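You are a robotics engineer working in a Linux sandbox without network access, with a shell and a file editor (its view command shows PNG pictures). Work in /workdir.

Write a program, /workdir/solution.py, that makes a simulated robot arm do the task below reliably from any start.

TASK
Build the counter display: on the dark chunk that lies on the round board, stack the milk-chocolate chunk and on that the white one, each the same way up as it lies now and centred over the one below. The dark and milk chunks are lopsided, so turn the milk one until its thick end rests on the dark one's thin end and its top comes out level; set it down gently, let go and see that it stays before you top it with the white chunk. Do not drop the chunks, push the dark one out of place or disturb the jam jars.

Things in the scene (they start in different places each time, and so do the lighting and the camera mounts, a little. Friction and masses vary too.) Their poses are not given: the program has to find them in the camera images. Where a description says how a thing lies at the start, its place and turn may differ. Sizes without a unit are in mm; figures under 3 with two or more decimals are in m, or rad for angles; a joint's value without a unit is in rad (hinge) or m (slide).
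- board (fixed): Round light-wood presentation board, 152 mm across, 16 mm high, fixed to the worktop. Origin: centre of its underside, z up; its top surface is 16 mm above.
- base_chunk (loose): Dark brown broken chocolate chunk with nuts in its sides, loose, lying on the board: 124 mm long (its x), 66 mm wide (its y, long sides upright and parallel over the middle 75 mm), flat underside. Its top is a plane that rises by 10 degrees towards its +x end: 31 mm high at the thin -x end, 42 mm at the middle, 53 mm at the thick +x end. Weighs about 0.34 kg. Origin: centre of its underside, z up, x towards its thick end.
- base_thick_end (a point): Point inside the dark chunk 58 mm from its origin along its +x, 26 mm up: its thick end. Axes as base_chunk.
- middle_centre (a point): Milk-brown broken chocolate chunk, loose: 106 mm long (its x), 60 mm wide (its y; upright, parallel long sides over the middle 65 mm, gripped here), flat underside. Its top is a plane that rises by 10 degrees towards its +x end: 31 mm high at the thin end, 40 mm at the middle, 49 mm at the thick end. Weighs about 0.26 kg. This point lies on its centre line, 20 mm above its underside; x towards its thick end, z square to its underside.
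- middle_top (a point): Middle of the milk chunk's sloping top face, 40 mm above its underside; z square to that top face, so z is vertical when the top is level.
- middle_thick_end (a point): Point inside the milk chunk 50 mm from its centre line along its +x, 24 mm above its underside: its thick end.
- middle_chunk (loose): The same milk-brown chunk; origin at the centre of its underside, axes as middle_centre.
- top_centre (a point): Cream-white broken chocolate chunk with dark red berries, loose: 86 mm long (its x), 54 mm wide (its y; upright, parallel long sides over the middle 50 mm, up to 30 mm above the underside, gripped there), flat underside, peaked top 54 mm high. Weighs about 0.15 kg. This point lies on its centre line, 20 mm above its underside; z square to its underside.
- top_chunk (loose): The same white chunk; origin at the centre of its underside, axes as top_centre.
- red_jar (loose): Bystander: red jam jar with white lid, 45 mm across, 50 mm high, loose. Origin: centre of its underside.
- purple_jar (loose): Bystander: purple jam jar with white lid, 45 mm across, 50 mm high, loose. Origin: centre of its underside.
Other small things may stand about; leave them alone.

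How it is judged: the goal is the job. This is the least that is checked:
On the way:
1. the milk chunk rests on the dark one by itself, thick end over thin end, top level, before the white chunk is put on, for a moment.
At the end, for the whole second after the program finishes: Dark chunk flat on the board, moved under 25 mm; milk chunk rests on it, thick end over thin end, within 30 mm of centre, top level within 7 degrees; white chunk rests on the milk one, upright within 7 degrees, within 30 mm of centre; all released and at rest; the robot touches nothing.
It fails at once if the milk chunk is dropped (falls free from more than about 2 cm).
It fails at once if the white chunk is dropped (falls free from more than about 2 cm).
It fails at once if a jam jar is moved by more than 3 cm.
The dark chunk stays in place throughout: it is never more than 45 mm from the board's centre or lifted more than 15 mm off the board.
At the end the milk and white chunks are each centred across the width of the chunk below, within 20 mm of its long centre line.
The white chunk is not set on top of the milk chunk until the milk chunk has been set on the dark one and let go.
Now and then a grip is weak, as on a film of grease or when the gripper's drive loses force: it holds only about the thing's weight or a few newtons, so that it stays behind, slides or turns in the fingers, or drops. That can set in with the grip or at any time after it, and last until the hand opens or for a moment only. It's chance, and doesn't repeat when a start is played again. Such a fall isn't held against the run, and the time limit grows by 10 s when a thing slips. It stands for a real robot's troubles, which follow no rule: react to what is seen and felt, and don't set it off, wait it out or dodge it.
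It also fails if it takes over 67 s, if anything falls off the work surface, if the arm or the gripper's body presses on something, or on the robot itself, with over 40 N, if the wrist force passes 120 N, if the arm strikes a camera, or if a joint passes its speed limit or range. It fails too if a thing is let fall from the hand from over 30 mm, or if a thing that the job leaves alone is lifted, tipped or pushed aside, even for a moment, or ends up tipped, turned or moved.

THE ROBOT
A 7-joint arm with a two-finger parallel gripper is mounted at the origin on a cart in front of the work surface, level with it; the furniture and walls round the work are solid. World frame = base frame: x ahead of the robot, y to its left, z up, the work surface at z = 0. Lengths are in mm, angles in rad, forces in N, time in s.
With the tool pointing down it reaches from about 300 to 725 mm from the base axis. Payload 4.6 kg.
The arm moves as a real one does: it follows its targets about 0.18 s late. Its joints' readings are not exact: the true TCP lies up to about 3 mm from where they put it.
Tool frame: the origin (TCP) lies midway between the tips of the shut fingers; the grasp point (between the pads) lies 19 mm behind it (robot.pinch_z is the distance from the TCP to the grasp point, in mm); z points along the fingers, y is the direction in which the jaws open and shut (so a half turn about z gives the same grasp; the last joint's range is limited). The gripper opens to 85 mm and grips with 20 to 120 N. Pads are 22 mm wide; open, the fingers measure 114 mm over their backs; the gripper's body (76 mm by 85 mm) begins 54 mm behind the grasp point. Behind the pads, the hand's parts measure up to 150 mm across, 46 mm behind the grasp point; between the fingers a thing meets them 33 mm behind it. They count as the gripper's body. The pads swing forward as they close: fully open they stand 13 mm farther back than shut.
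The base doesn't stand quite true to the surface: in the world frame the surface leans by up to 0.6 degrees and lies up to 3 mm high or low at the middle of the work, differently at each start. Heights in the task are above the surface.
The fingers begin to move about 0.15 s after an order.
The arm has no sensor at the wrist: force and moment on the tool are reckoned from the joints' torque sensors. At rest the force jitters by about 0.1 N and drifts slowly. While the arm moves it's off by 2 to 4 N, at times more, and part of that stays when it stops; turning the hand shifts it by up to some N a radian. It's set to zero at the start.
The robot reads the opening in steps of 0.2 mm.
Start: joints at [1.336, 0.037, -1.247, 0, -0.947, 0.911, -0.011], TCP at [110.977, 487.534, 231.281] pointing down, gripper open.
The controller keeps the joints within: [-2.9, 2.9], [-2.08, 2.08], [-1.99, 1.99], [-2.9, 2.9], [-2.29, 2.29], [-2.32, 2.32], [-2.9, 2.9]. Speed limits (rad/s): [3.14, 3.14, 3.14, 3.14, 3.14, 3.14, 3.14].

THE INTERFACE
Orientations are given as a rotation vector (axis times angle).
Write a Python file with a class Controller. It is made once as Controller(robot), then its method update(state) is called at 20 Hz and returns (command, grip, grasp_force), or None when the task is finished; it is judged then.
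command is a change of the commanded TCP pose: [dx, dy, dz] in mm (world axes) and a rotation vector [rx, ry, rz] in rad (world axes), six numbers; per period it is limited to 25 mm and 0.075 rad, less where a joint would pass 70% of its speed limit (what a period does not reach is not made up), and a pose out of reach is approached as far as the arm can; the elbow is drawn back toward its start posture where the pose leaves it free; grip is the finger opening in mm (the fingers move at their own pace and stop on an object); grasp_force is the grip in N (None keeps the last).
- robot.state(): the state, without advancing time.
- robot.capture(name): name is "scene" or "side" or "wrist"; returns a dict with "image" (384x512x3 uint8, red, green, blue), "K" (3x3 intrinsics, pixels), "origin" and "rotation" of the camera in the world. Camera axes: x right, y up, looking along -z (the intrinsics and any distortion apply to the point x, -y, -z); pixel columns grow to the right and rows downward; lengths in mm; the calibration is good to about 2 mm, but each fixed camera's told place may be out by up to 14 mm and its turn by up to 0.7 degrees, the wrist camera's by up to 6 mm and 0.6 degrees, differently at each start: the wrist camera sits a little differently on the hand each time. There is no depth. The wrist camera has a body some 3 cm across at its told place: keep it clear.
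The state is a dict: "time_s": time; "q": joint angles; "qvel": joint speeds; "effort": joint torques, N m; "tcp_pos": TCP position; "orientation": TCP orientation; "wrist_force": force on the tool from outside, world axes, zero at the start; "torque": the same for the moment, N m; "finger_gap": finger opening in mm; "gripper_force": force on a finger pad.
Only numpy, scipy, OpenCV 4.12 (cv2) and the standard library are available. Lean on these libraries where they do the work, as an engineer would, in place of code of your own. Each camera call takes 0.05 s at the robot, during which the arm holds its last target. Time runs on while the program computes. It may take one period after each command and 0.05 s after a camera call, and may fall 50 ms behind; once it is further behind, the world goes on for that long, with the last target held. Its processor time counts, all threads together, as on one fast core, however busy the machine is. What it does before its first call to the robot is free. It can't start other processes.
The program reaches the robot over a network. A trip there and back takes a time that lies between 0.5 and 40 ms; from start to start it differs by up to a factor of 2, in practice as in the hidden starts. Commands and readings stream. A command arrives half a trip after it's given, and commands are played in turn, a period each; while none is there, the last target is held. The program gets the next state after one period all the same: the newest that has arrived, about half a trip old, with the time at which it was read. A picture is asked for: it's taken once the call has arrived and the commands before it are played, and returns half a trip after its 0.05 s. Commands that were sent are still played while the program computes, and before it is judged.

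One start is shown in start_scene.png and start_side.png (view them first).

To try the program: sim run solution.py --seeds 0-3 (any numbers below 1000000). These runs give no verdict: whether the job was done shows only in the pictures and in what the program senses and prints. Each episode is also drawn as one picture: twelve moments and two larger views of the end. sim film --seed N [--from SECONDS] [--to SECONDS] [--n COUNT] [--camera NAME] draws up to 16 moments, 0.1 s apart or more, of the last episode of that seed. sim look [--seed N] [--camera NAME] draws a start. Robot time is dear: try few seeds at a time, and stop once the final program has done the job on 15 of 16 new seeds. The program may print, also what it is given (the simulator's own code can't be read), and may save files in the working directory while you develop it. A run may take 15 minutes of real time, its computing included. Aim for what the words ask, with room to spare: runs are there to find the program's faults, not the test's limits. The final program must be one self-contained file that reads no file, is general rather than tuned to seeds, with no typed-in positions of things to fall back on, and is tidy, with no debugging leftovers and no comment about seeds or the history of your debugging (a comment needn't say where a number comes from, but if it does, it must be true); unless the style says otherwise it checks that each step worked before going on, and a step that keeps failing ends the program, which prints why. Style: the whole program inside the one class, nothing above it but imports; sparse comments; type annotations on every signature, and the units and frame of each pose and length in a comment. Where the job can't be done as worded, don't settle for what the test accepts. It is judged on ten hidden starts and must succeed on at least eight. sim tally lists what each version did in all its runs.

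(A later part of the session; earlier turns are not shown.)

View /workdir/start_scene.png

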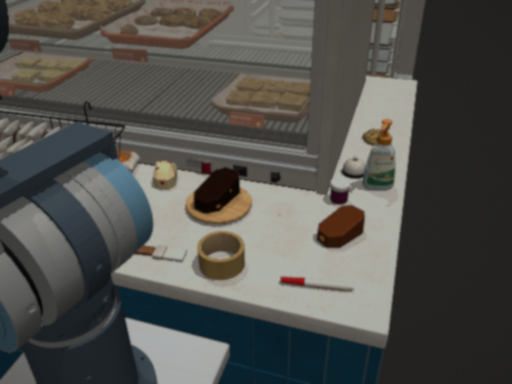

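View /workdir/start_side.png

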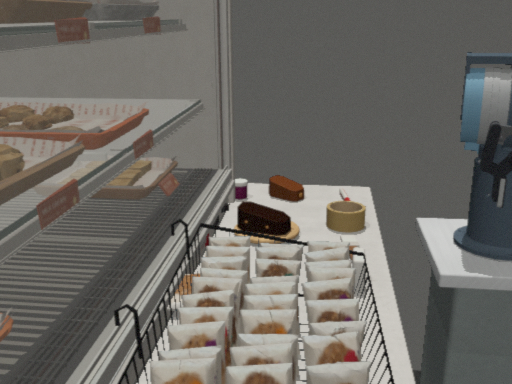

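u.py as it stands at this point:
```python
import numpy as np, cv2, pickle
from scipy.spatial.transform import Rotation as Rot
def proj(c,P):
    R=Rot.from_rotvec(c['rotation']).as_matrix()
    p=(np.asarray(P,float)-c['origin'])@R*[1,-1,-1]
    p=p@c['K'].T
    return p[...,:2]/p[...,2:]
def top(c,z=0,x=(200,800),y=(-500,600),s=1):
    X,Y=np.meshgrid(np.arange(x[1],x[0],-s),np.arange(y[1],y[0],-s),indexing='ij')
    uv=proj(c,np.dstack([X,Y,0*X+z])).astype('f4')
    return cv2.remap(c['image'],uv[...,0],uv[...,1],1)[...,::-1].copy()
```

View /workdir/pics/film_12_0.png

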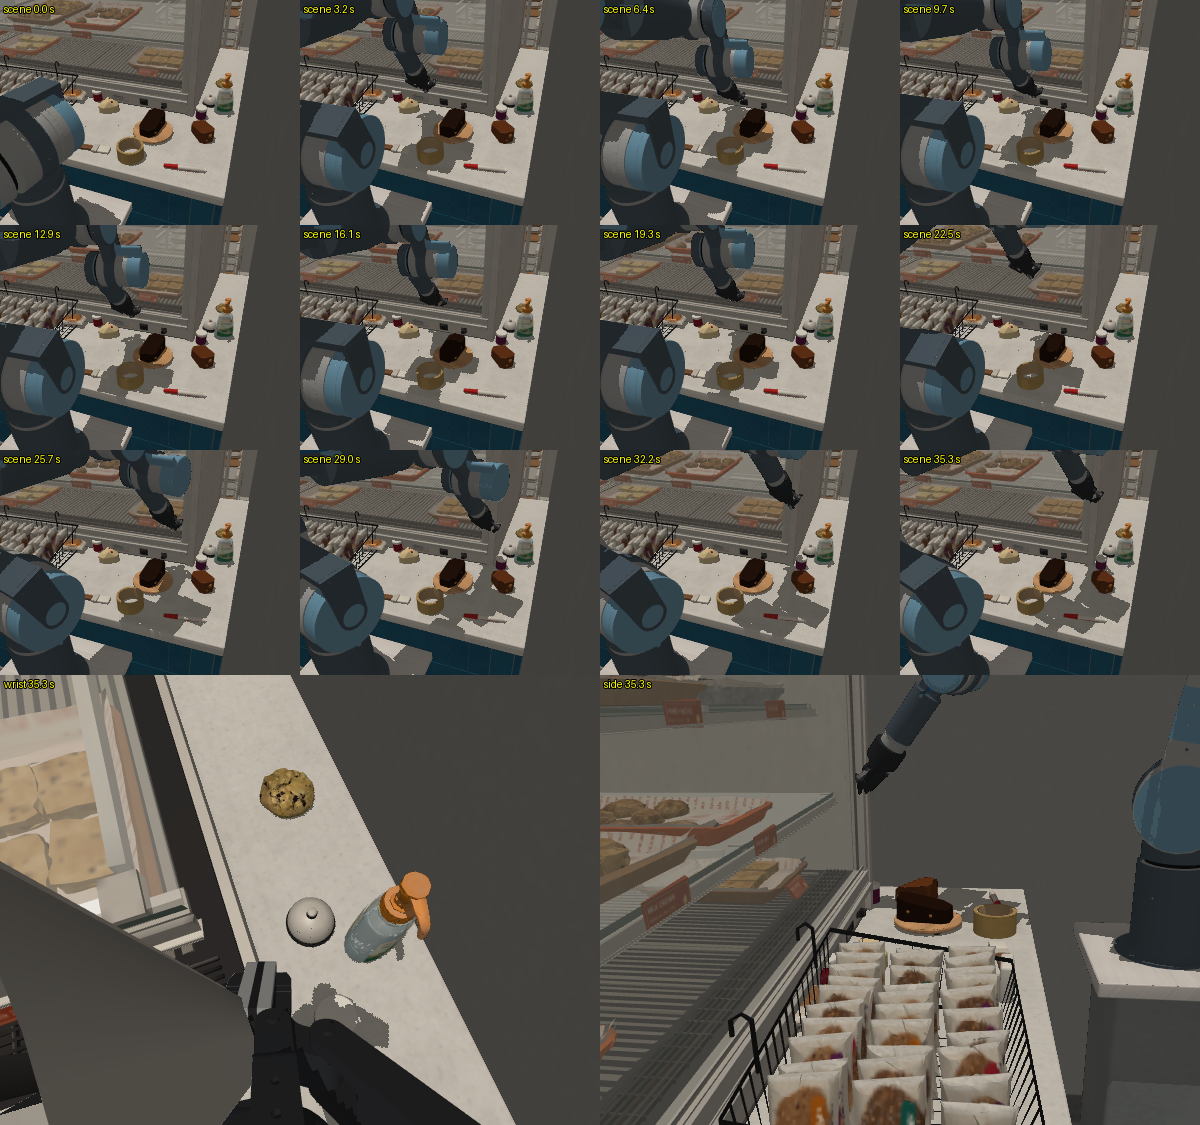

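```bash
cd /workdir; cat > seg.py <<'E'
from u import *
import glob
def feat(cam):
    im=cv2.GaussianBlur(cam['image'].astype('f4'),(0,0),.9)
    X,Y=np.meshgrid(np.arange(380,610,8),np.arange(-390,290,8))
    uv=proj(cam,np.dstack([X,Y,0*X]).reshape(-1,3)).astype(int)
    uv=uv[(uv>=0).all(1)&(uv<[512,265]).all(1)]
    px=im[uv[:,1],uv[:,0]];g=px[:,2];w=np.median(px[g>=np.percentile(g,55)],0)
    L=np.log(im/w+.03)
    return L[...,0]-L[...,1],L[...,1]-L[...,2],L[...,1],w
if __name__=='__main__':
  R=[]
  for n in sorted(glob.glob('d/s_*')):
    f,c,l=pickle.load(open(n,'rb'));row=[]
    for k in (1,2,3):
      r,b,g,w=feat(c[k][1]);print(w)
      row.append(np.clip(np.dstack([(g+3.3)*70,b*300+30,r*280+30]),0,255).astype('u1'))
    R.append(np.hstack(row))
  cv2.imwrite('m.png',cv2.resize(np.vstack(R),None,fx=.72,fy=.72,interpolation=3))
E
python3 seg.py
```

View /workdir/m.png

```text
[200.21835 187.95984 169.35771]
[167.24675 156.05695 139.41843]
[173.11581 161.86661 144.78897]
[200.01988 203.44492 188.02792]
[175.01775 180.497   170.35306]
[199.69348 205.23392 194.59814]
[180.76619 182.30435 173.22595]
[148.01479 150.38496 143.64189]
[148.1192  150.93402 144.75436]
[178.97939 171.26447 159.89325]
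[164.57257 157.50558 146.71455]
[195.39767 187.58212 175.56078]
[189.6825  185.93813 178.50937]
[178.00401 174.48045 167.35037]
[199.69577 196.04337 188.57588]
[196.30911 189.76422 175.77963]
[179.15645 172.83295 159.58763]
[167.9125  161.64636 149.08183]
[199.09973 200.58125 199.36047]
[168.4419  170.18217 168.80716]
[202.95305 204.73148 203.30872]
```

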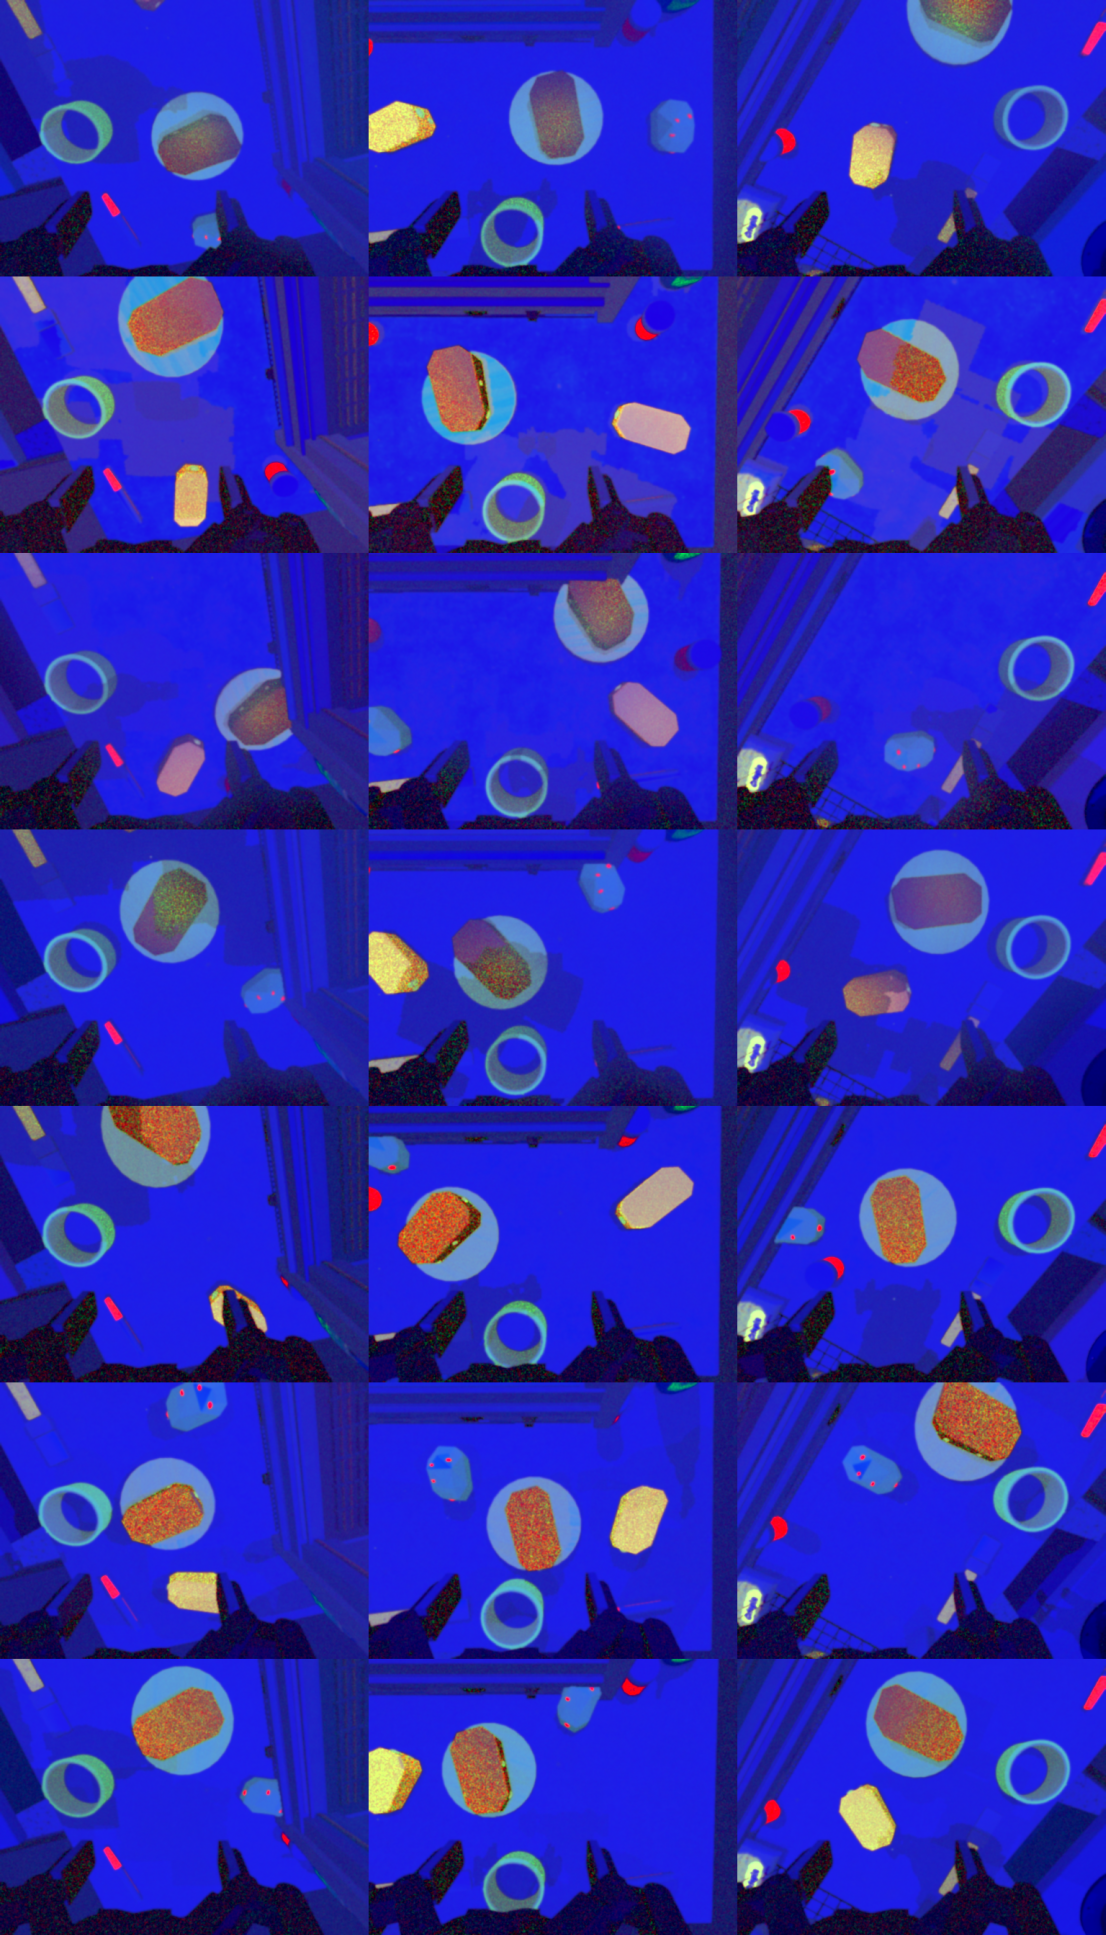

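```bash
cd /workdir; cat > fit0.py <<'E'
from u import *
import glob
from seg import feat
from scipy.optimize import least_squares
def load():
    S=[]
    for n in ['d/p1.pkl']+sorted(glob.glob('d/s_*')):
        f,c,l=pickle.load(open(n,'rb'));V=[]
        for st,cam in c[(n=='d/p1.pkl'):19]:
            r,b,g,w=feat(cam);R=g+r
            m={}
            m['milk']=(r>.42)&(b>.18)&(np.exp(R)-np.exp(g-b)>.16)
            m['dark']=(g<-1.25)&(r+b>.15)&~m['milk']&(b<.7)|(g<-2.6)
            m['white']=(b>.17)&(b<.55)&(r<.17)&(g>-1.3)|(r>.7)&(b<.15)
            ok=np.ones((384,512),bool);ok[258:]=0;ok[258:350,165:295]=1
            V.append(dict(cam=cam,m={k:v.astype('f4') for k,v in m.items()},ok=ok,f=np.dstack([r,b,g]),im=cv2.GaussianBlur(cam['image'].astype('f4'),(0,0),.7),R=Rot.from_rotvec(cam['rotation']).as_matrix()*[1,-1,-1]))
        S.append(V)
    return S
def octa(l,w,a,e): return np.array([[l,-e],[l,e],[a,w],[-a,w],[-l,e],[-l,-e],[-a,-w],[a,-w]],float)
OUT={'dark':octa(62,33,42,16),'milk':octa(53,30,36,15),'white':octa(43,27,27,12)}
def verts(k,o,ex=None):
    if k=='white': return np.r_[np.c_[o,0*o[:,0]],np.c_[o,0*o[:,0]+30],ex]
    h=(42 if k=='dark' else 40)+o[:,0]*.1763
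    return np.r_[np.c_[o,0*h],np.c_[o,h-ex[0]],np.c_[o-ex[1]*np.sign(o)*[.5,.8],h]]
EX={'dark':np.array([2.,2]),'milk':np.array([2.,2]),'white':np.array([[10,0,54],[-15,0,48.],[0,10,48],[0,-10,48]])}
Z={'dark':16,'milk':0,'white':0}
def pj(v,mt,P):
    X=(P-v['cam']['origin'])@v['R'];X=(X-mt[:3])@Rot.from_rotvec(mt[3:]).as_matrix();X=X@v['cam']['K'].T;return X[...,:2]/X[...,2:]
def world(vs,p): return vs@Rot.from_rotvec([0,0,p[3]]).as_matrix().T+p[:3]
def edges(v,k,mt,W,N):
    uv=pj(v,mt,W)
    if abs(uv).max()>1500: return None
    h=cv2.convexHull(uv.astype('f4'),returnPoints=False)[:,0];I=[];T=[]
    for a,b in zip(h,np.roll(h,-1)):
        n=int(np.linalg.norm(uv[a]-uv[b])/4)
        for t in (np.arange(n)+.5)/max(n,1): I.append((a,b));T.append(t)
    I=np.array(I);T=np.array(T)[:,None];P=W[I[:,0]]*(1-T)+W[I[:,1]]*T;u=pj(v,mt,P);d=uv[I[:,1]]-uv[I[:,0]];n=d[:,::-1]*[1,-1]/np.linalg.norm(d,axis=1)[:,None]
    s=np.arange(-N-4,N+5);G=(u[:,None]+n[:,None]*s[:,None]).astype('f4')
    rm=lambda a:cv2.remap(a,G[...,0],G[...,1],1)
    ok=(rm(v['ok'].astype('f4'))[:,N:-N]>.99).all(1)&(P[:,0]<610)
    m=rm(v['m'][k]);cs=np.cumsum(m-.5,1);j=cs.argmax(1);ok&=(j>=3)&(j<len(s)-4);j=j.clip(3,len(s)-5)
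    g=np.diff(rm(v['im']),axis=1);g=np.linalg.norm(g-.75*g.mean(2,keepdims=True),axis=2)
    i=np.arange(len(j));j=j-2+g[i[:,None],j[:,None]+np.arange(-2,3)].argmax(1)
    w=g[i[:,None],j[:,None]+np.arange(-1,2)]**2+1e-6;off=s[j]+.5+(w@[-1,0,1])/w.sum(1)
    return I[ok],T[ok],n[ok],(u+n*off[:,None])[ok]
def detect(V,k):
    X,Y=np.meshgrid(np.arange(330,700,3.),np.arange(-420,330,3.),indexing='ij');a=0;c=0
    for v in V:
        G=pj(v,np.zeros(6),np.dstack([X,Y,0*X+Z[k]+28])).astype('f4');ok=cv2.remap(v['ok'].astype('f4'),G[...,0],G[...,1],1)*(X<615)
        a=a+cv2.remap(v['m'][k],G[...,0],G[...,1],1)*ok;c=c+ok
    a=np.where(c>.5,a/(c+1e-6),.25).astype('f4');best=[]
    for yaw in np.arange(12)*np.pi/12:
        o=OUT[k]@np.array([[np.cos(yaw),np.sin(yaw)],[-np.sin(yaw),np.cos(yaw)]])
        i=cv2.fillConvexPoly(np.zeros((61,61),'u1'),(o[:,::-1]/3+30).round().astype('i4'),1);r=cv2.dilate(i,np.ones((13,13)))-i
        s=cv2.filter2D(a,-1,i/i.sum()-r/r.sum());j=np.unravel_index(s.argmax(),s.shape);best.append((s[j],X[j],Y[j],Z[k],yaw))
    b=max(best);return b[0],np.array(b[1:])
def res(E,mt,W):
    return np.concatenate([((pj(v,mt,W[I[:,0]]*(1-T)+W[I[:,1]]*T)-u)*n).sum(1) for v,(I,T,n,u) in E])
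def alledges(V,k,mt,W,N): return [(v,e) for v in V for e in [edges(v,k,mt,W,N)] if e is not None and len(e[0])]
def solve(V,P,mt,Ns,VS):
    ks=list(P)
    for N in Ns:
        E={k:alledges(V,k,mt,world(VS[k],P[k]),N) for k in ks}
        f=lambda x:np.concatenate([res(E[k],x[:6],world(VS[k],x[6+4*i:10+4*i])) for i,k in enumerate(ks)]+[x[:3]/4,x[3:6]/.004,(x[8::4]-[Z[k] for k in ks])/3])
        r=least_squares(f,np.concatenate([mt]+[P[k] for k in ks]),loss='soft_l1',x_scale='jac',max_nfev=12);mt=r.x[:6];P={k:r.x[6+4*i:10+4*i] for i,k in enumerate(ks)}
    return P,mt,r.cost/len(r.fun),E
if __name__=='__main__':
  S=load();st=[]
  for V in S:
    P={}
    for k in OUT: s,P[k]=detect(V,k);print(k,round(s,2),P[k].round(1),end=' ')
    print();st.append([P,np.zeros(6)])
  for it in range(4):
    VS={k:verts(k,OUT[k],EX[k]) for k in OUT};EE=[]
    for i,V in enumerate(S):
      P,mt=st[i];P,mt,c,E=solve(V,P,mt,(12,6) if it==0 else (5,),VS);cs=[]
      if it<3:
       for k in OUT:
        a=solve(V,{k:P[k]},mt,(6,5),VS);b=solve(V,{k:P[k]+[0,0,0,np.pi]},mt,(6,5),VS);cs.append((round(a[2],2),round(b[2],2)))
        if b[2]<a[2] and not(k=='white' and it==0): P[k]=b[0][k]
      P,mt,c,E=solve(V,P,mt,(5,),VS);st[i]=[P,mt];EE.append(E);print(i,round(c,2),np.array(cs).tolist(),mt[:3].round(1),np.degrees(mt[3:]).round(2),[P[k].round(1).tolist() for k in P])
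    for k in OUT:
      sel=[0] if (k=='white' and it==0) else range(len(S))
      x0=np.r_[OUT[k].ravel(),EX[k].ravel()];L,Wd={'dark':(62,33),'milk':(53,30),'white':(43,27)}[k]
      def f(x):
        o=x[:16].reshape(8,2);vs=verts(k,o,x[16:len(x0)].reshape(EX[k].shape));d=x[len(x0):].reshape(-1,4)
        return np.concatenate([res(EE[i][k],st[i][1],world(vs,st[i][0][k]+d[i]*[1,1,0,1])) for i in sel]+[(x[:len(x0)]-x0)/3,d.ravel()/10,[30*(o[2,1]-o[3,1]),30*(o[6,1]-o[7,1]),30*(o[2,1]+o[6,1]),30*(o[:2,0].max()+o[4:6,0].min())]])
      r=least_squares(f,np.r_[x0,np.zeros(4*len(S))],loss='soft_l1',x_scale='jac',max_nfev=12);OUT[k]=r.x[:16].reshape(8,2);EX[k]=r.x[16:len(x0)].reshape(EX[k].shape)
      print(k,OUT[k].round(1).tolist(),EX[k].round(1).tolist())
  pickle.dump((st,OUT,EX),open('fit0.pkl','wb'))
E
time python3 fit0.py
```

```text
dark 0.77 [ 480.  -105.    16.     2.9] milk 0.55 [ 522.  -291.     0.     0.8] white 0.81 [558.  120.    0.    2.1] 
dark 0.81 [ 4.98e+02 -1.41e+02  1.60e+01  3.00e-01] milk 0.71 [486.  108.    0.    1.8] white 0.82 [ 483. -321.    0.    0.] 
dark 0.85 [5.04e+02 3.00e+00 1.60e+01 3.00e-01] milk 0.85 [ 447.  -291.     0.     1.3] white 0.29 [492.  204.    0.    2.9] 
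dark 0.65 [ 585.  -198.    16.     0.8] milk 0.86 [ 432.  -276.     0.     0.8] white 0.76 [405.  138.    0.    0.8] 
dark 0.81 [480.  -45.   16.    0.8] milk 0.48 [471.  117.    0.    0.8] white 0.62 [ 5.94e+02 -2.07e+02  0.00e+00  5.00e-01] 
dark 0.86 [489.   36.   16.    2.4] milk 0.9 [ 537.  -291.     0.     2.1] white 0.39 [606.  129.    0.    1.6] 
dark 0.83 [ 4.53e+02 -1.08e+02  1.60e+01  3.00e-01] milk 0.87 [ 468.  -267.     0.     2.9] white 0.74 [5.4e+02 2.4e+01 0.0e+00 3.0e-01] 
dark 0.81 [ 5.01e+02 -3.00e+01  1.60e+01  3.00e-01] milk 0.79 [486.  126.    0.    2.6] white 0.49 [ 603.  -168.     0.     2.6] 
0 0.91 [[1.44, 0.65], [1.25, 1.28], [1.01, 1.01]] [-1.5 -2.9 -1.9] [ 0.3   0.39 -0.26] [[480.9, -105.1, 16.6, 6.2], [525.5, -299.5, -12.1, 1.0], [562.8, 124.0, 0.7, 2.2]]
1 0.81 [[0.51, 0.87], [1.05, 1.12], [0.99, 0.99]] [-0.8 -5.1 -4.3] [-0.37  1.5  -0.07] [[501.4, -147.5, 13.0, 0.2], [489.4, 96.6, -2.2, 2.0], [490.2, -359.4, -33.3, -0.0]]
2 0.76 [[0.7, 1.01], [0.73, 0.87], [0.2, 0.2]] [ 0.2  8.6 -3.1] [1.7  0.34 0.15] [[502.2, 2.0, 14.4, 0.1], [446.4, -295.4, -0.6, 1.3], [495.4, 217.0, 8.5, 2.7]]
3 0.93 [[0.27, 0.31], [1.02, 0.76], [1.21, 1.21]] [-12.   -1.3 -14.6] [-0.33  1.63  0.04] [[594.4, -203.2, 17.7, 0.6], [431.8, -280.9, 18.9, 3.9], [401.3, 144.4, 2.4, 0.7]]
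4 0.68 [[0.47, 0.78], [0.86, 0.85], [1.14, 1.14]] [ 2.9 -0.3 -4.4] [ 0.36 -0.2  -0.  ] [[479.3, -47.4, 15.0, 0.7], [476.7, 113.4, 6.5, 3.9], [606.8, -216.4, -10.6, 0.4]]
5 0.65 [[0.99, 0.59], [0.56, 0.35], [1.29, 1.29]] [ 1.6 10.6 -3.3] [ 1.27 -0.26  0.09] [[485.6, 36.3, 19.7, 5.4], [538.0, -293.7, 4.3, 5.4], [613.0, 121.7, 15.3, 1.5]]
6 0.76 [[0.54, 0.89], [1.64, 1.1], [0.79, 0.79]] [7.5 2.4 2.3] [ 0.88  0.05 -0.93] [[455.2, -114.0, 8.5, 0.2], [469.1, -283.6, -14.4, 6.0], [541.7, 23.3, -7.0, 0.2]]
7 0.8 [[0.66, 1.13], [1.41, 1.57], [0.43, 0.43]] [-7.9 11.4 -8.8] [0.81 1.75 0.94] [[496.5, -33.3, 20.2, 0.2], [486.2, 126.6, 18.9, 2.4], [614.2, -180.7, 3.2, 2.7]]
dark [[60.9, -19.5], [60.0, 16.5], [39.9, 33.1], [-42.3, 33.1], [-59.2, 20.4], [-60.9, -14.0], [-37.9, -33.1], [45.0, -33.1]] [1.7, 1.5]
milk [[53.6, -13.9], [53.4, 11.8], [33.9, 29.3], [-37.0, 29.4], [-53.6, 16.8], [-50.9, -16.7], [-36.9, -29.3], [35.9, -29.3]] [3.3, 2.4]
white [[41.3, -9.9], [41.5, 13.1], [25.7, 26.9], [-25.6, 26.9], [-39.1, 13.6], [-41.3, -8.3], [-23.1, -26.9], [24.6, -26.9]] [[10.9, -0.8, 55.8], [-15.0, -0.0, 48.0], [0.0, 10.0, 48.0], [0.0, -10.0, 48.0]]
0 0.42 [[0.28, 1.37], [1.25, 1.2], [0.53, 0.75]] [-1.9 -3.4 -0.6] [0.15 0.44 0.08] [[480.1, -104.9, 16.2, 6.2], [519.4, -291.9, 1.2, 3.9], [563.1, 121.9, 2.2, 2.2]]
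1 0.64 [[0.14, 0.68], [1.09, 0.78], [1.17, 1.12]] [-2.2 -8.5  1.7] [-0.69  1.73 -0.73] [[502.3, -146.9, 8.2, 0.2], [488.2, 106.1, -0.9, 5.2], [492.3, -344.3, -1.6, 3.4]]
2 0.39 [[0.19, 0.82], [0.65, 0.76], [0.48, 0.89]] [ 0.7  5.7 -3. ] [ 1.25  0.21 -0.06] [[501.2, 1.7, 15.3, 0.2], [447.5, -291.9, 5.2, 1.3], [498.9, 216.3, 13.0, 2.7]]
3 0.58 [[0.11, 0.25], [0.36, 0.49], [0.91, 0.8]] [-4.4 -0.6 -5.5] [-0.2   0.42 -0.17] [[592.5, -202.3, 14.3, 0.6], [431.4, -275.6, 23.8, 4.0], [401.9, 143.3, 1.1, 3.9]]
4 0.4 [[0.12, 0.99], [0.72, 0.84], [1.29, 1.21]] [ 2.4  0.2 -1.3] [ 0.52 -0.21 -0.21] [[478.9, -47.4, 13.3, 0.7], [474.7, 112.2, 5.7, 3.9], [604.3, -214.6, -0.5, 3.6]]
5 0.36 [[0.19, 0.85], [0.68, 0.73], [1.38, 1.27]] [-0.   3.1 -4. ] [ 0.15 -0.04 -0.12] [[485.4, 37.0, 19.2, 5.5], [538.7, -293.7, 1.6, 5.4], [613.8, 125.1, 5.8, 4.6]]
6 0.43 [[0.12, 0.78], [1.13, 1.01], [0.49, 0.39]] [ 5.6 -1.2 -1.8] [ 0.1   0.08 -0.04] [[454.4, -112.4, 14.3, 0.2], [470.3, -277.8, -6.3, 9.1], [542.3, 22.6, -0.7, 3.3]]
7 0.5 [[0.18, 0.96], [1.29, 1.64], [0.37, 0.44]] [-3.8  8.  -7.4] [0.31 1.07 0.64] [[496.0, -33.4, 20.1, 0.2], [486.3, 126.4, 19.9, 2.4], [612.2, -179.0, 2.3, 2.7]]
dark [[60.7, -19.4], [59.1, 16.9], [39.1, 32.9], [-41.9, 32.9], [-58.3, 21.8], [-60.7, -13.2], [-37.3, -32.9], [46.1, -33.0]] [1.4, 1.4]
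milk [[54.8, -6.1], [48.6, 10.7], [30.9, 28.7], [-40.0, 28.7], [-55.0, 17.3], [-54.9, -15.4], [-38.6, -28.7], [31.7, -28.7]] [3.2, 1.8]
white [[37.7, -12.4], [41.7, 12.0], [24.0, 26.8], [-24.8, 26.8], [-37.7, 16.9], [-41.7, -7.4], [-22.7, -26.8], [24.9, -26.8]] [[10.6, -0.6, 55.4], [-15.0, -0.0, 48.0], [-0.0, 10.0, 48.0], [0.0, -10.0, 48.0]]
0 0.29 [[0.22, 1.39], [0.61, 1.49], [0.34, 0.72]] [-2.  -3.7 -0.1] [0.07 0.47 0.12] [[480.0, -104.8, 16.4, 6.2], [516.3, -291.5, 1.2, 3.8], [562.6, 121.8, 2.9, 2.2]]
1 0.57 [[0.11, 0.71], [0.86, 1.36], [0.53, 0.43]] [ 1.2 -5.5  0.4] [-0.27  0.93 -0.11] [[501.0, -146.2, 11.3, 0.2], [487.7, 103.9, 0.1, 5.1], [492.5, -364.8, -49.8, 6.4]]
2 0.33 [[0.15, 0.85], [0.65, 0.72], [0.35, 0.63]] [ 1.4  2.8 -2.5] [ 0.78  0.09 -0.17] [[501.1, 1.5, 15.6, 0.2], [449.2, -286.2, 10.3, 1.3], [498.7, 216.6, 12.6, 2.7]]
3 0.36 [[0.08, 0.36], [0.38, 0.78], [0.48, 0.82]] [-3.2 -0.  -2.4] [-0.11  0.19 -0.16] [[591.6, -201.6, 13.8, 0.6], [429.6, -275.1, 25.7, 4.0], [401.7, 142.7, -0.1, 3.9]]
4 0.47 [[0.13, 0.97], [0.72, 0.81], [1.14, 1.25]] [ 1.   0.4 -2.8] [ 0.46 -0.05 -0.16] [[478.5, -47.2, 15.4, 0.7], [472.2, 111.0, 7.0, 3.9], [602.8, -214.2, -6.7, 3.5]]
5 0.36 [[0.12, 0.77], [0.73, 0.73], [1.27, 1.3]] [ 0.2  1.5 -2.5] [-0.07 -0.05 -0.17] [[485.4, 36.6, 18.1, 5.5], [539.1, -294.3, 1.7, 5.4], [614.2, 125.8, 8.7, 4.6]]
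6 0.39 [[0.09, 0.81], [1.23, 1.28], [0.24, 0.4]] [ 5.2 -1.6 -1.6] [0.06 0.14 0.06] [[454.4, -112.1, 14.6, 0.2], [470.0, -276.8, -7.7, 9.0], [542.0, 22.4, -0.4, 3.3]]
7 0.51 [[0.12, 0.9], [1.61, 1.63], [0.29, 0.62]] [-2.7  7.1 -6.4] [0.22 0.88 0.6 ] [[496.1, -33.4, 19.8, 0.2], [484.0, 128.0, 20.6, 2.4], [610.7, -177.7, 2.4, 2.7]]
dark [[60.5, -19.3], [58.9, 17.1], [38.9, 32.9], [-41.8, 32.9], [-58.1, 21.9], [-60.5, -13.2], [-37.2, -32.9], [46.1, -32.9]] [1.6, 1.5]
milk [[54.9, -4.1], [47.9, 10.0], [30.4, 28.7], [-40.2, 28.7], [-54.9, 17.3], [-54.8, -15.1], [-38.3, -28.7], [31.7, -28.7]] [3.7, 2.0]
white [[36.9, -14.6], [41.7, 11.7], [23.5, 26.7], [-23.7, 26.7], [-37.1, 18.2], [-41.7, -6.9], [-22.5, -26.7], [24.5, -26.7]] [[10.3, -0.5, 55.0], [-15.0, -0.0, 48.0], [-0.0, 10.0, 48.0], [0.0, -10.0, 48.0]]
0 0.27 [] [-2.2 -3.9  0.1] [0.03 0.51 0.14] [[480.0, -104.8, 16.5, 6.2], [515.9, -290.9, 1.7, 3.8], [562.5, 121.6, 2.9, 2.2]]
1 0.68 [] [-1.4 -8.1 -1.3] [-0.77  1.33  0.13] [[500.9, -145.9, 13.6, 0.2], [488.2, 102.5, 2.5, 5.1], [488.1, -347.4, -19.1, 6.2]]
2 0.32 [] [ 2.   0.7 -1.9] [ 0.46 -0.01 -0.25] [[501.1, 1.3, 15.6, 0.2], [450.0, -283.9, 13.4, 1.3], [498.9, 216.7, 12.5, 2.7]]
3 0.34 [] [-3.   0.2 -1.7] [-0.08  0.13 -0.17] [[591.3, -201.3, 14.2, 0.6], [429.7, -274.7, 26.1, 4.0], [401.8, 142.6, -0.2, 3.9]]
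4 0.45 [] [ 0.8  0.3 -2.7] [ 0.43 -0.02 -0.16] [[478.5, -47.2, 15.8, 0.7], [471.8, 111.5, 6.1, 3.9], [602.9, -214.8, -7.5, 3.5]]
5 0.4 [] [ 0.3  1.  -2.2] [-0.14 -0.09 -0.17] [[485.4, 36.6, 18.4, 5.5], [538.9, -293.1, 3.9, 5.4], [615.0, 127.3, 7.0, 4.6]]
6 0.37 [] [ 4.7 -1.8 -1.9] [-0.01  0.19  0.14] [[454.4, -111.9, 15.5, 0.2], [469.6, -276.6, -6.6, 9.0], [542.1, 22.3, 0.1, 3.3]]
7 0.52 [] [-2.5  6.7 -5.8] [0.18 0.84 0.56] [[496.1, -33.4, 19.9, 0.2], [483.8, 128.2, 21.1, 2.4], [610.3, -177.2, 3.0, 2.8]]
dark [[60.5, -19.3], [58.8, 17.1], [38.9, 32.9], [-41.7, 32.9], [-58.0, 21.9], [-60.5, -13.2], [-37.1, -32.9], [46.0, -32.9]] [1.9, 1.9]
milk [[54.9, -2.1], [46.3, 9.1], [29.5, 28.1], [-40.7, 28.1], [-54.9, 17.6], [-54.9, -15.1], [-38.6, -28.1], [31.9, -28.1]] [3.0, 2.0]
white [[36.6, -15.4], [41.7, 11.5], [23.3, 26.7], [-23.7, 26.7], [-36.9, 18.2], [-41.7, -6.7], [-22.3, -26.7], [23.7, -26.7]] [[10.3, -0.5, 55.1], [-15.0, -0.0, 48.0], [-0.0, 10.0, 48.0], [0.1, -8.7, 46.7]]

real	0m21.500s
user	0m48.796s
sys	0m0.367s
```

```bash
cd /workdir; cat > stats.py <<'E'
from fit0 import *
st,O,X=pickle.load(open('fit0.pkl','rb'));S=load()
D={k:[] for k in ('dark','milk','white','board','rest')}
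for V,(P,mt) in zip(S,st):
  for v in V[:5] if len(V)>4 else V:
    allm=np.zeros((384,512),'u1')
    for k in O:
      W=world(verts(k,O[k],X[k]),P[k]);W[:,0]=np.minimum(W[:,0],605);uv=pj(v,mt,W)
      m=cv2.fillConvexPoly(allm*0,cv2.convexHull(uv.round().astype('i4')),1);allm|=cv2.dilate(m,np.ones((15,15)))
      D[k].append(v['f'][(cv2.erode(m,np.ones((11,11)))>0)&v['ok']][::3])
    a=np.linspace(0,6.28,30);m=cv2.fillConvexPoly(allm*0,pj(v,mt,P['dark'][:3]+np.c_[66*np.cos(a),66*np.sin(a),0*a]).astype('i4'),1)
    D['board'].append(v['f'][(m>allm)&v['ok']][::2])
    allm|=cv2.dilate(m,np.ones((41,41)))
    m=cv2.fillConvexPoly(allm*0,pj(v,mt,np.array([[390,-400,0],[660,-400,0],[660,290,0],[390,290,0.]])).astype('i4'),1)
    D['rest'].append(v['f'][(m>allm)&v['ok']][::15])
col=dict(rest=(130,130,130),board=(0,200,0),white=(0,255,255),dark=(255,100,0),milk=(0,0,255))
pl=[]
for fx,rx,fy,ry in [(lambda f:f[:,0],(-.3,1.3),lambda f:f[:,1],(-.3,1.3)),(lambda f:f[:,0],(-.3,1.3),lambda f:f[:,2]+f[:,0],(-3,.2)),(lambda f:f[:,1]+f[:,0],(-.4,2.8),lambda f:f[:,2]+f[:,0],(-3,.2))]:
  im=np.zeros((640,640,3),'u1')
  for k in col:
    f=np.concatenate(D[k]);f=f[np.random.permutation(len(f))[:15000]];x=((fx(f)-rx[0])/(rx[1]-rx[0])*640).astype(int).clip(0,639);y=639-((fy(f)-ry[0])/(ry[1]-ry[0])*640).astype(int).clip(0,639);im[y,x]=col[k]
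  for i in range(0,640,80):
    cv2.line(im,(i+40,0),(i+40,640),(50,50,50));cv2.putText(im,'%.1f'%(rx[0]+(rx[1]-rx[0])*(i+40)/640),(i+40,635),0,.4,(255,255,255))
    cv2.line(im,(0,i+40),(640,i+40),(50,50,50));cv2.putText(im,'%.1f'%(ry[1]-(ry[1]-ry[0])*(i+40)/640),(0,i+40),0,.4,(255,255,255))
  pl.append(im)
cv2.imwrite('m.png',np.hstack(pl))
E
python3 stats.py
```

View /workdir/m.png

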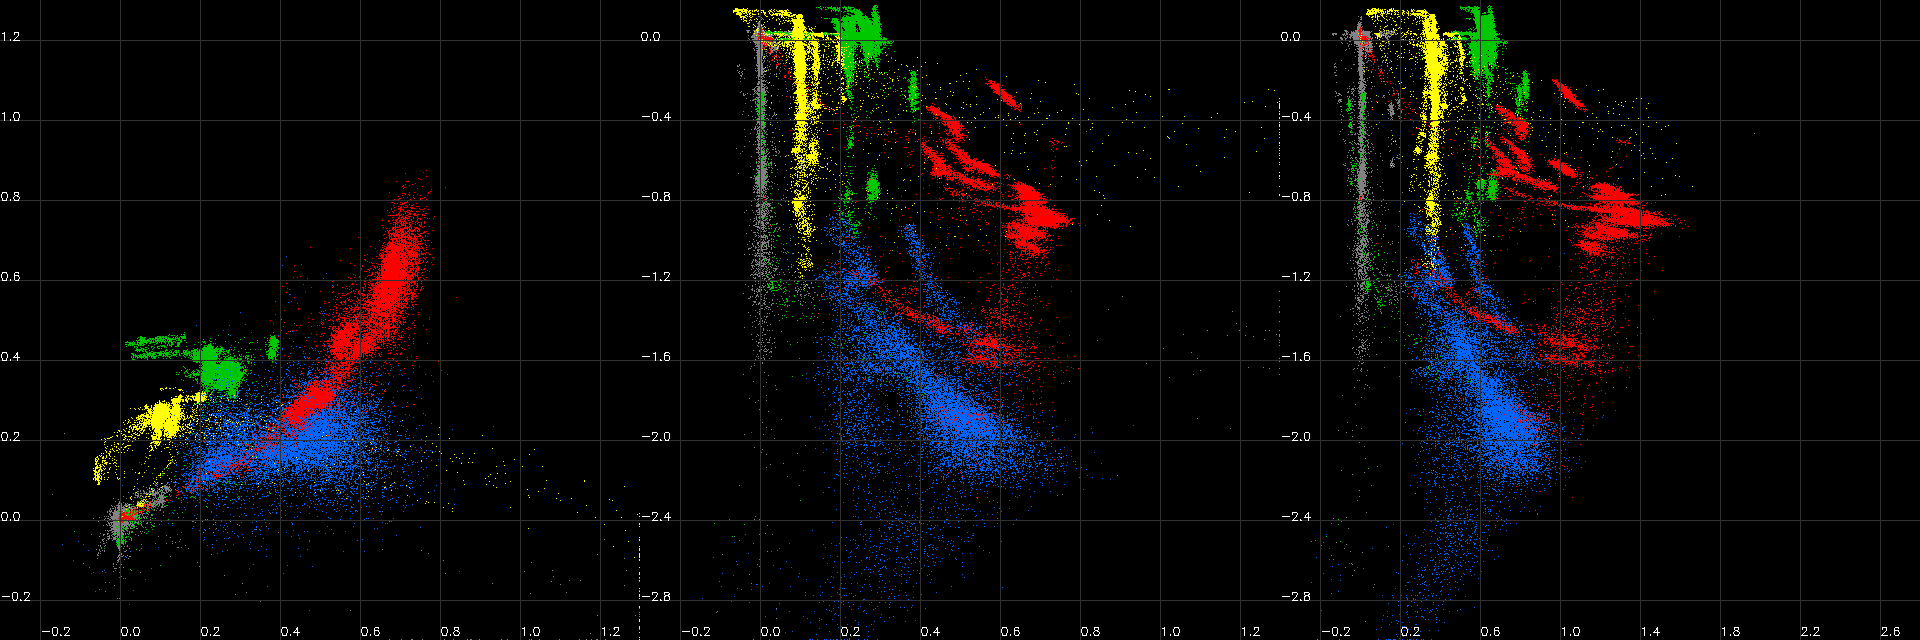

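```bash
cd /workdir; python3 - <<'E'
s=open('fit0.py').read()
a=s.index("            m['milk']");b=s.index("            ok=np.ones")
s=s[:a]+"""            br=(r>.13)&(r<.95)&(b>-.03)&((r>b+.03)|(R<-1.25))|(R<-2.1)
            m['milk']=br;m['dark']=br
            m['white']=(b-.5*r>.1)&(b<.38)&(r+b<.55)
            m['d0']=br&(r+b+.45*R<.15);m['m0']=br&(r+b+.45*R>.1)
"""+s[b:]
s=s.replace("a=a+cv2.remap(v['m'][k]","a=a+cv2.remap(v['m'][{'dark':'d0','milk':'m0'}.get(k,k)]")
s=s.replace("not(k=='white' and it==0)","not(k!='dark' and it==0 and i>0)").replace("(k=='white' and it==0)","(k!='dark' and it==0)").replace("range(4):","range(5):").replace("it<3","it<4")
open('fit0.py','w').write(s)
E
OMP_NUM_THREADS=1 python3 fit0.py | tail -33; python3 -c "
from u import *
o=pickle.load(open('d/p0.pkl','rb'));c=o['side'];R=Rot.from_rotvec(c['rotation']).as_matrix()*[1,-1,-1]
for u in [(190,225),(351,252)]:
  d=R@np.linalg.solve(c['K'],[*u,1])
  for y in (300,330): print(c['origin']+d*(y-c['origin'][1])/d[1])"
```

```text
0 0.27 [[0.21, 1.29], [0.19, 0.65], [0.4, 0.66]] [-1.9 -3.3 -0.2] [0.16 0.44 0.15] [[480.0, -104.8, 16.4, 6.2], [519.2, -288.5, 0.1, 3.8], [562.7, 121.8, 2.4, 2.2]]
1 0.21 [[0.13, 0.74], [0.19, 0.77], [0.41, 0.36]] [ 4.3 -4.4 -2.5] [-0.26  0.24  0.19] [[500.1, -145.6, 14.7, 0.2], [485.6, 108.9, 0.1, 5.1], [487.5, -328.8, -1.5, 3.2]]
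2 0.13 [[0.09, 0.8], [0.19, 0.51], [0.11, 0.3]] [ 2.1  1.  -2.7] [ 0.46 -0.03 -0.24] [[501.0, 1.3, 15.9, 0.2], [450.3, -285.3, -2.7, 4.4], [494.2, 206.0, -1.1, 2.8]]
3 0.25 [[0.1, 0.49], [0.35, 0.92], [0.23, 0.6]] [-4.1  1.2 -4.3] [-0.02  0.32 -0.04] [[590.9, -201.6, 16.8, 0.6], [433.0, -270.2, -1.3, 4.0], [401.8, 142.8, 1.4, 3.9]]
4 0.21 [[0.13, 1.05], [0.2, 0.88], [0.62, 0.71]] [-0.5 -0.1 -2.9] [ 0.35  0.14 -0.01] [[478.3, -47.1, 15.4, 0.7], [478.2, 120.4, -0.6, 4.0], [593.5, -202.9, 1.5, 4.3]]
5 0.23 [[0.13, 0.78], [0.21, 0.49], [0.62, 0.61]] [ 0.8  2.3 -3.2] [ 0.04 -0.17 -0.17] [[485.3, 36.8, 19.1, 5.5], [532.8, -285.1, 1.7, 5.4], [614.7, 120.1, 2.8, 8.4]]
6 0.14 [[0.08, 0.79], [0.13, 1.11], [0.25, 0.38]] [ 4.6 -0.9 -1.6] [0.17 0.27 0.02] [[454.5, -112.3, 14.8, 0.2], [467.9, -270.9, -2.6, 6.0], [542.0, 22.3, -1.0, 3.3]]
7 0.16 [[0.1, 0.9], [0.21, 0.86], [0.16, 0.47]] [ 1.3  5.1 -4.7] [-0.02  0.33  0.  ] [[496.1, -33.6, 18.2, 0.2], [483.6, 124.0, 3.5, 5.8], [611.2, -176.6, 0.1, 2.8]]
dark [[60.5, -19.4], [58.8, 17.1], [39.0, 32.9], [-41.8, 32.9], [-58.0, 21.9], [-60.5, -13.1], [-37.0, -32.9], [46.0, -32.9]] [1.6, 1.6]
milk [[52.1, -18.1], [52.1, 14.5], [34.4, 30.0], [-35.2, 30.0], [-49.1, 19.9], [-52.1, -11.8], [-30.9, -30.0], [40.4, -30.0]] [3.1, 2.4]
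white [[37.6, -14.4], [41.9, 11.6], [23.7, 26.9], [-23.4, 26.9], [-36.9, 18.0], [-41.9, -7.1], [-22.2, -26.9], [24.8, -26.9]] [[10.3, -0.6, 55.4], [-15.0, 0.0, 48.0], [-0.1, 7.2, 45.2], [0.0, -9.4, 47.4]]
0 0.25 [[0.19, 1.31], [0.15, 0.63], [0.36, 0.64]] [-2.  -3.4  0.1] [0.14 0.46 0.16] [[479.9, -104.7, 16.6, 6.2], [519.3, -288.1, 0.2, 3.8], [562.7, 121.4, 2.6, 2.2]]
1 0.22 [[0.12, 0.73], [0.2, 0.69], [0.33, 0.35]] [ 4.8 -4.4 -2.3] [-0.24  0.14  0.15] [[500.1, -145.5, 15.1, 0.2], [485.6, 109.0, 0.6, 5.1], [487.9, -328.4, -1.4, 3.2]]
2 0.12 [[0.08, 0.8], [0.18, 0.39], [0.15, 0.29]] [ 2.4  0.1 -2.4] [ 0.32 -0.07 -0.28] [[501.0, 1.3, 16.0, 0.2], [450.6, -284.7, -1.7, 4.4], [494.1, 206.0, -1.1, 2.8]]
3 0.24 [[0.09, 0.5], [0.31, 0.92], [0.19, 0.6]] [-3.6  1.1 -3.2] [-0.04  0.23  0.  ] [[590.5, -201.6, 16.5, 0.6], [433.0, -269.6, -1.1, 4.0], [402.1, 142.8, 0.8, 3.9]]
4 0.2 [[0.13, 1.04], [0.18, 0.9], [0.65, 0.71]] [-0.2 -0.7 -2.5] [ 0.26  0.08 -0.02] [[478.4, -47.1, 15.6, 0.7], [478.3, 120.5, -0.4, 4.0], [593.2, -202.7, 1.3, 4.3]]
5 0.2 [[0.12, 0.81], [0.17, 0.5], [0.59, 0.57]] [ 0.9  1.6 -2.5] [-0.06 -0.2  -0.17] [[485.3, 36.7, 18.9, 5.5], [532.4, -284.2, 2.7, 5.4], [613.5, 120.7, 3.7, 11.6]]
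6 0.13 [[0.08, 0.78], [0.13, 1.01], [0.22, 0.36]] [ 4.1 -1.4 -1.5] [0.08 0.33 0.08] [[454.5, -112.1, 15.3, 0.2], [467.6, -270.5, -1.5, 6.0], [542.2, 22.3, -0.9, 3.3]]
7 0.13 [[0.09, 0.91], [0.17, 0.9], [0.17, 0.42]] [ 1.7  4.9 -4.3] [-0.04  0.25 -0.01] [[496.1, -33.6, 18.4, 0.2], [483.5, 124.1, 3.7, 5.8], [611.1, -176.3, 0.6, 2.8]]
dark [[60.5, -19.4], [58.8, 17.1], [38.9, 32.9], [-41.6, 32.9], [-57.9, 21.9], [-60.5, -13.2], [-36.9, -32.9], [46.0, -32.9]] [1.9, 1.9]
milk [[52.2, -17.2], [50.4, 15.6], [33.7, 29.9], [-35.9, 29.9], [-49.7, 19.5], [-52.2, -12.0], [-31.3, -29.9], [40.0, -29.9]] [3.0, 2.3]
white [[37.4, -14.6], [41.7, 11.8], [23.2, 26.8], [-23.0, 26.8], [-37.2, 17.8], [-41.7, -7.4], [-22.4, -26.8], [24.3, -26.8]] [[10.2, -0.5, 55.3], [-15.0, 0.0, 48.0], [-0.1, 7.2, 45.2], [0.0, -9.4, 47.4]]
0 0.23 [] [-2.  -3.5  0.2] [0.13 0.47 0.18] [[479.9, -104.7, 16.8, 6.2], [518.9, -288.1, 0.3, 3.8], [562.6, 121.5, 2.6, 2.2]]
1 0.24 [] [ 5.5 -3.4 -2.2] [-0.08 -0.    0.13] [[500.0, -145.5, 15.5, 0.2], [485.7, 108.7, 0.9, 5.1], [487.8, -327.9, -1.3, 3.2]]
2 0.11 [] [ 2.7 -0.5 -2. ] [ 0.23 -0.11 -0.33] [[500.9, 1.2, 16.1, 0.2], [450.7, -284.6, -1.0, 4.4], [494.0, 205.9, -1.2, 2.8]]
3 0.2 [] [-2.9  1.1 -2.4] [-0.05  0.11 -0.  ] [[590.3, -201.4, 16.2, 0.6], [432.9, -269.0, -0.1, 4.0], [402.1, 142.7, 0.8, 3.9]]
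4 0.18 [] [-0.1 -0.9 -2.5] [ 0.22  0.05 -0.02] [[478.4, -47.1, 15.9, 0.7], [477.9, 120.1, -0.2, 4.0], [592.8, -202.6, 1.7, 4.3]]
5 0.19 [] [ 0.9  1.4 -1.9] [-0.07 -0.2  -0.17] [[485.3, 36.6, 18.7, 5.5], [532.6, -284.0, 3.4, 5.4], [613.3, 120.3, 2.8, 11.6]]
6 0.12 [] [ 4.3 -1.7 -1.5] [0.03 0.28 0.09] [[454.6, -112.0, 15.6, 0.2], [468.2, -270.2, -0.5, 6.0], [542.2, 22.3, -0.8, 3.3]]
7 0.11 [] [ 2.5  4.4 -4.4] [-0.13  0.12 -0.09] [[496.1, -33.5, 18.9, 0.2], [483.9, 123.9, 4.0, 5.8], [610.8, -175.9, 0.7, 2.8]]
dark [[60.5, -19.4], [58.8, 17.1], [38.9, 32.9], [-41.6, 32.9], [-57.9, 21.9], [-60.5, -13.2], [-36.9, -32.9], [45.9, -32.9]] [2.3, 2.2]
milk [[52.1, -17.2], [50.3, 15.8], [33.7, 29.8], [-35.8, 29.8], [-49.6, 19.5], [-52.1, -12.1], [-31.4, -29.8], [39.9, -29.8]] [3.2, 2.4]
white [[37.2, -14.8], [41.7, 11.6], [23.1, 26.8], [-22.9, 26.8], [-37.0, 18.0], [-41.7, -7.2], [-22.4, -26.8], [24.3, -26.8]] [[10.2, -0.6, 55.3], [-15.0, 0.0, 48.0], [-0.1, 7.2, 45.2], [0.0, -9.4, 47.4]]
[586.49498269 300.         122.91247465]
[578.74816036 330.         134.81255035]
[307.22090146 300.          85.38640507]
[309.05275574 330.          98.57356794]
```

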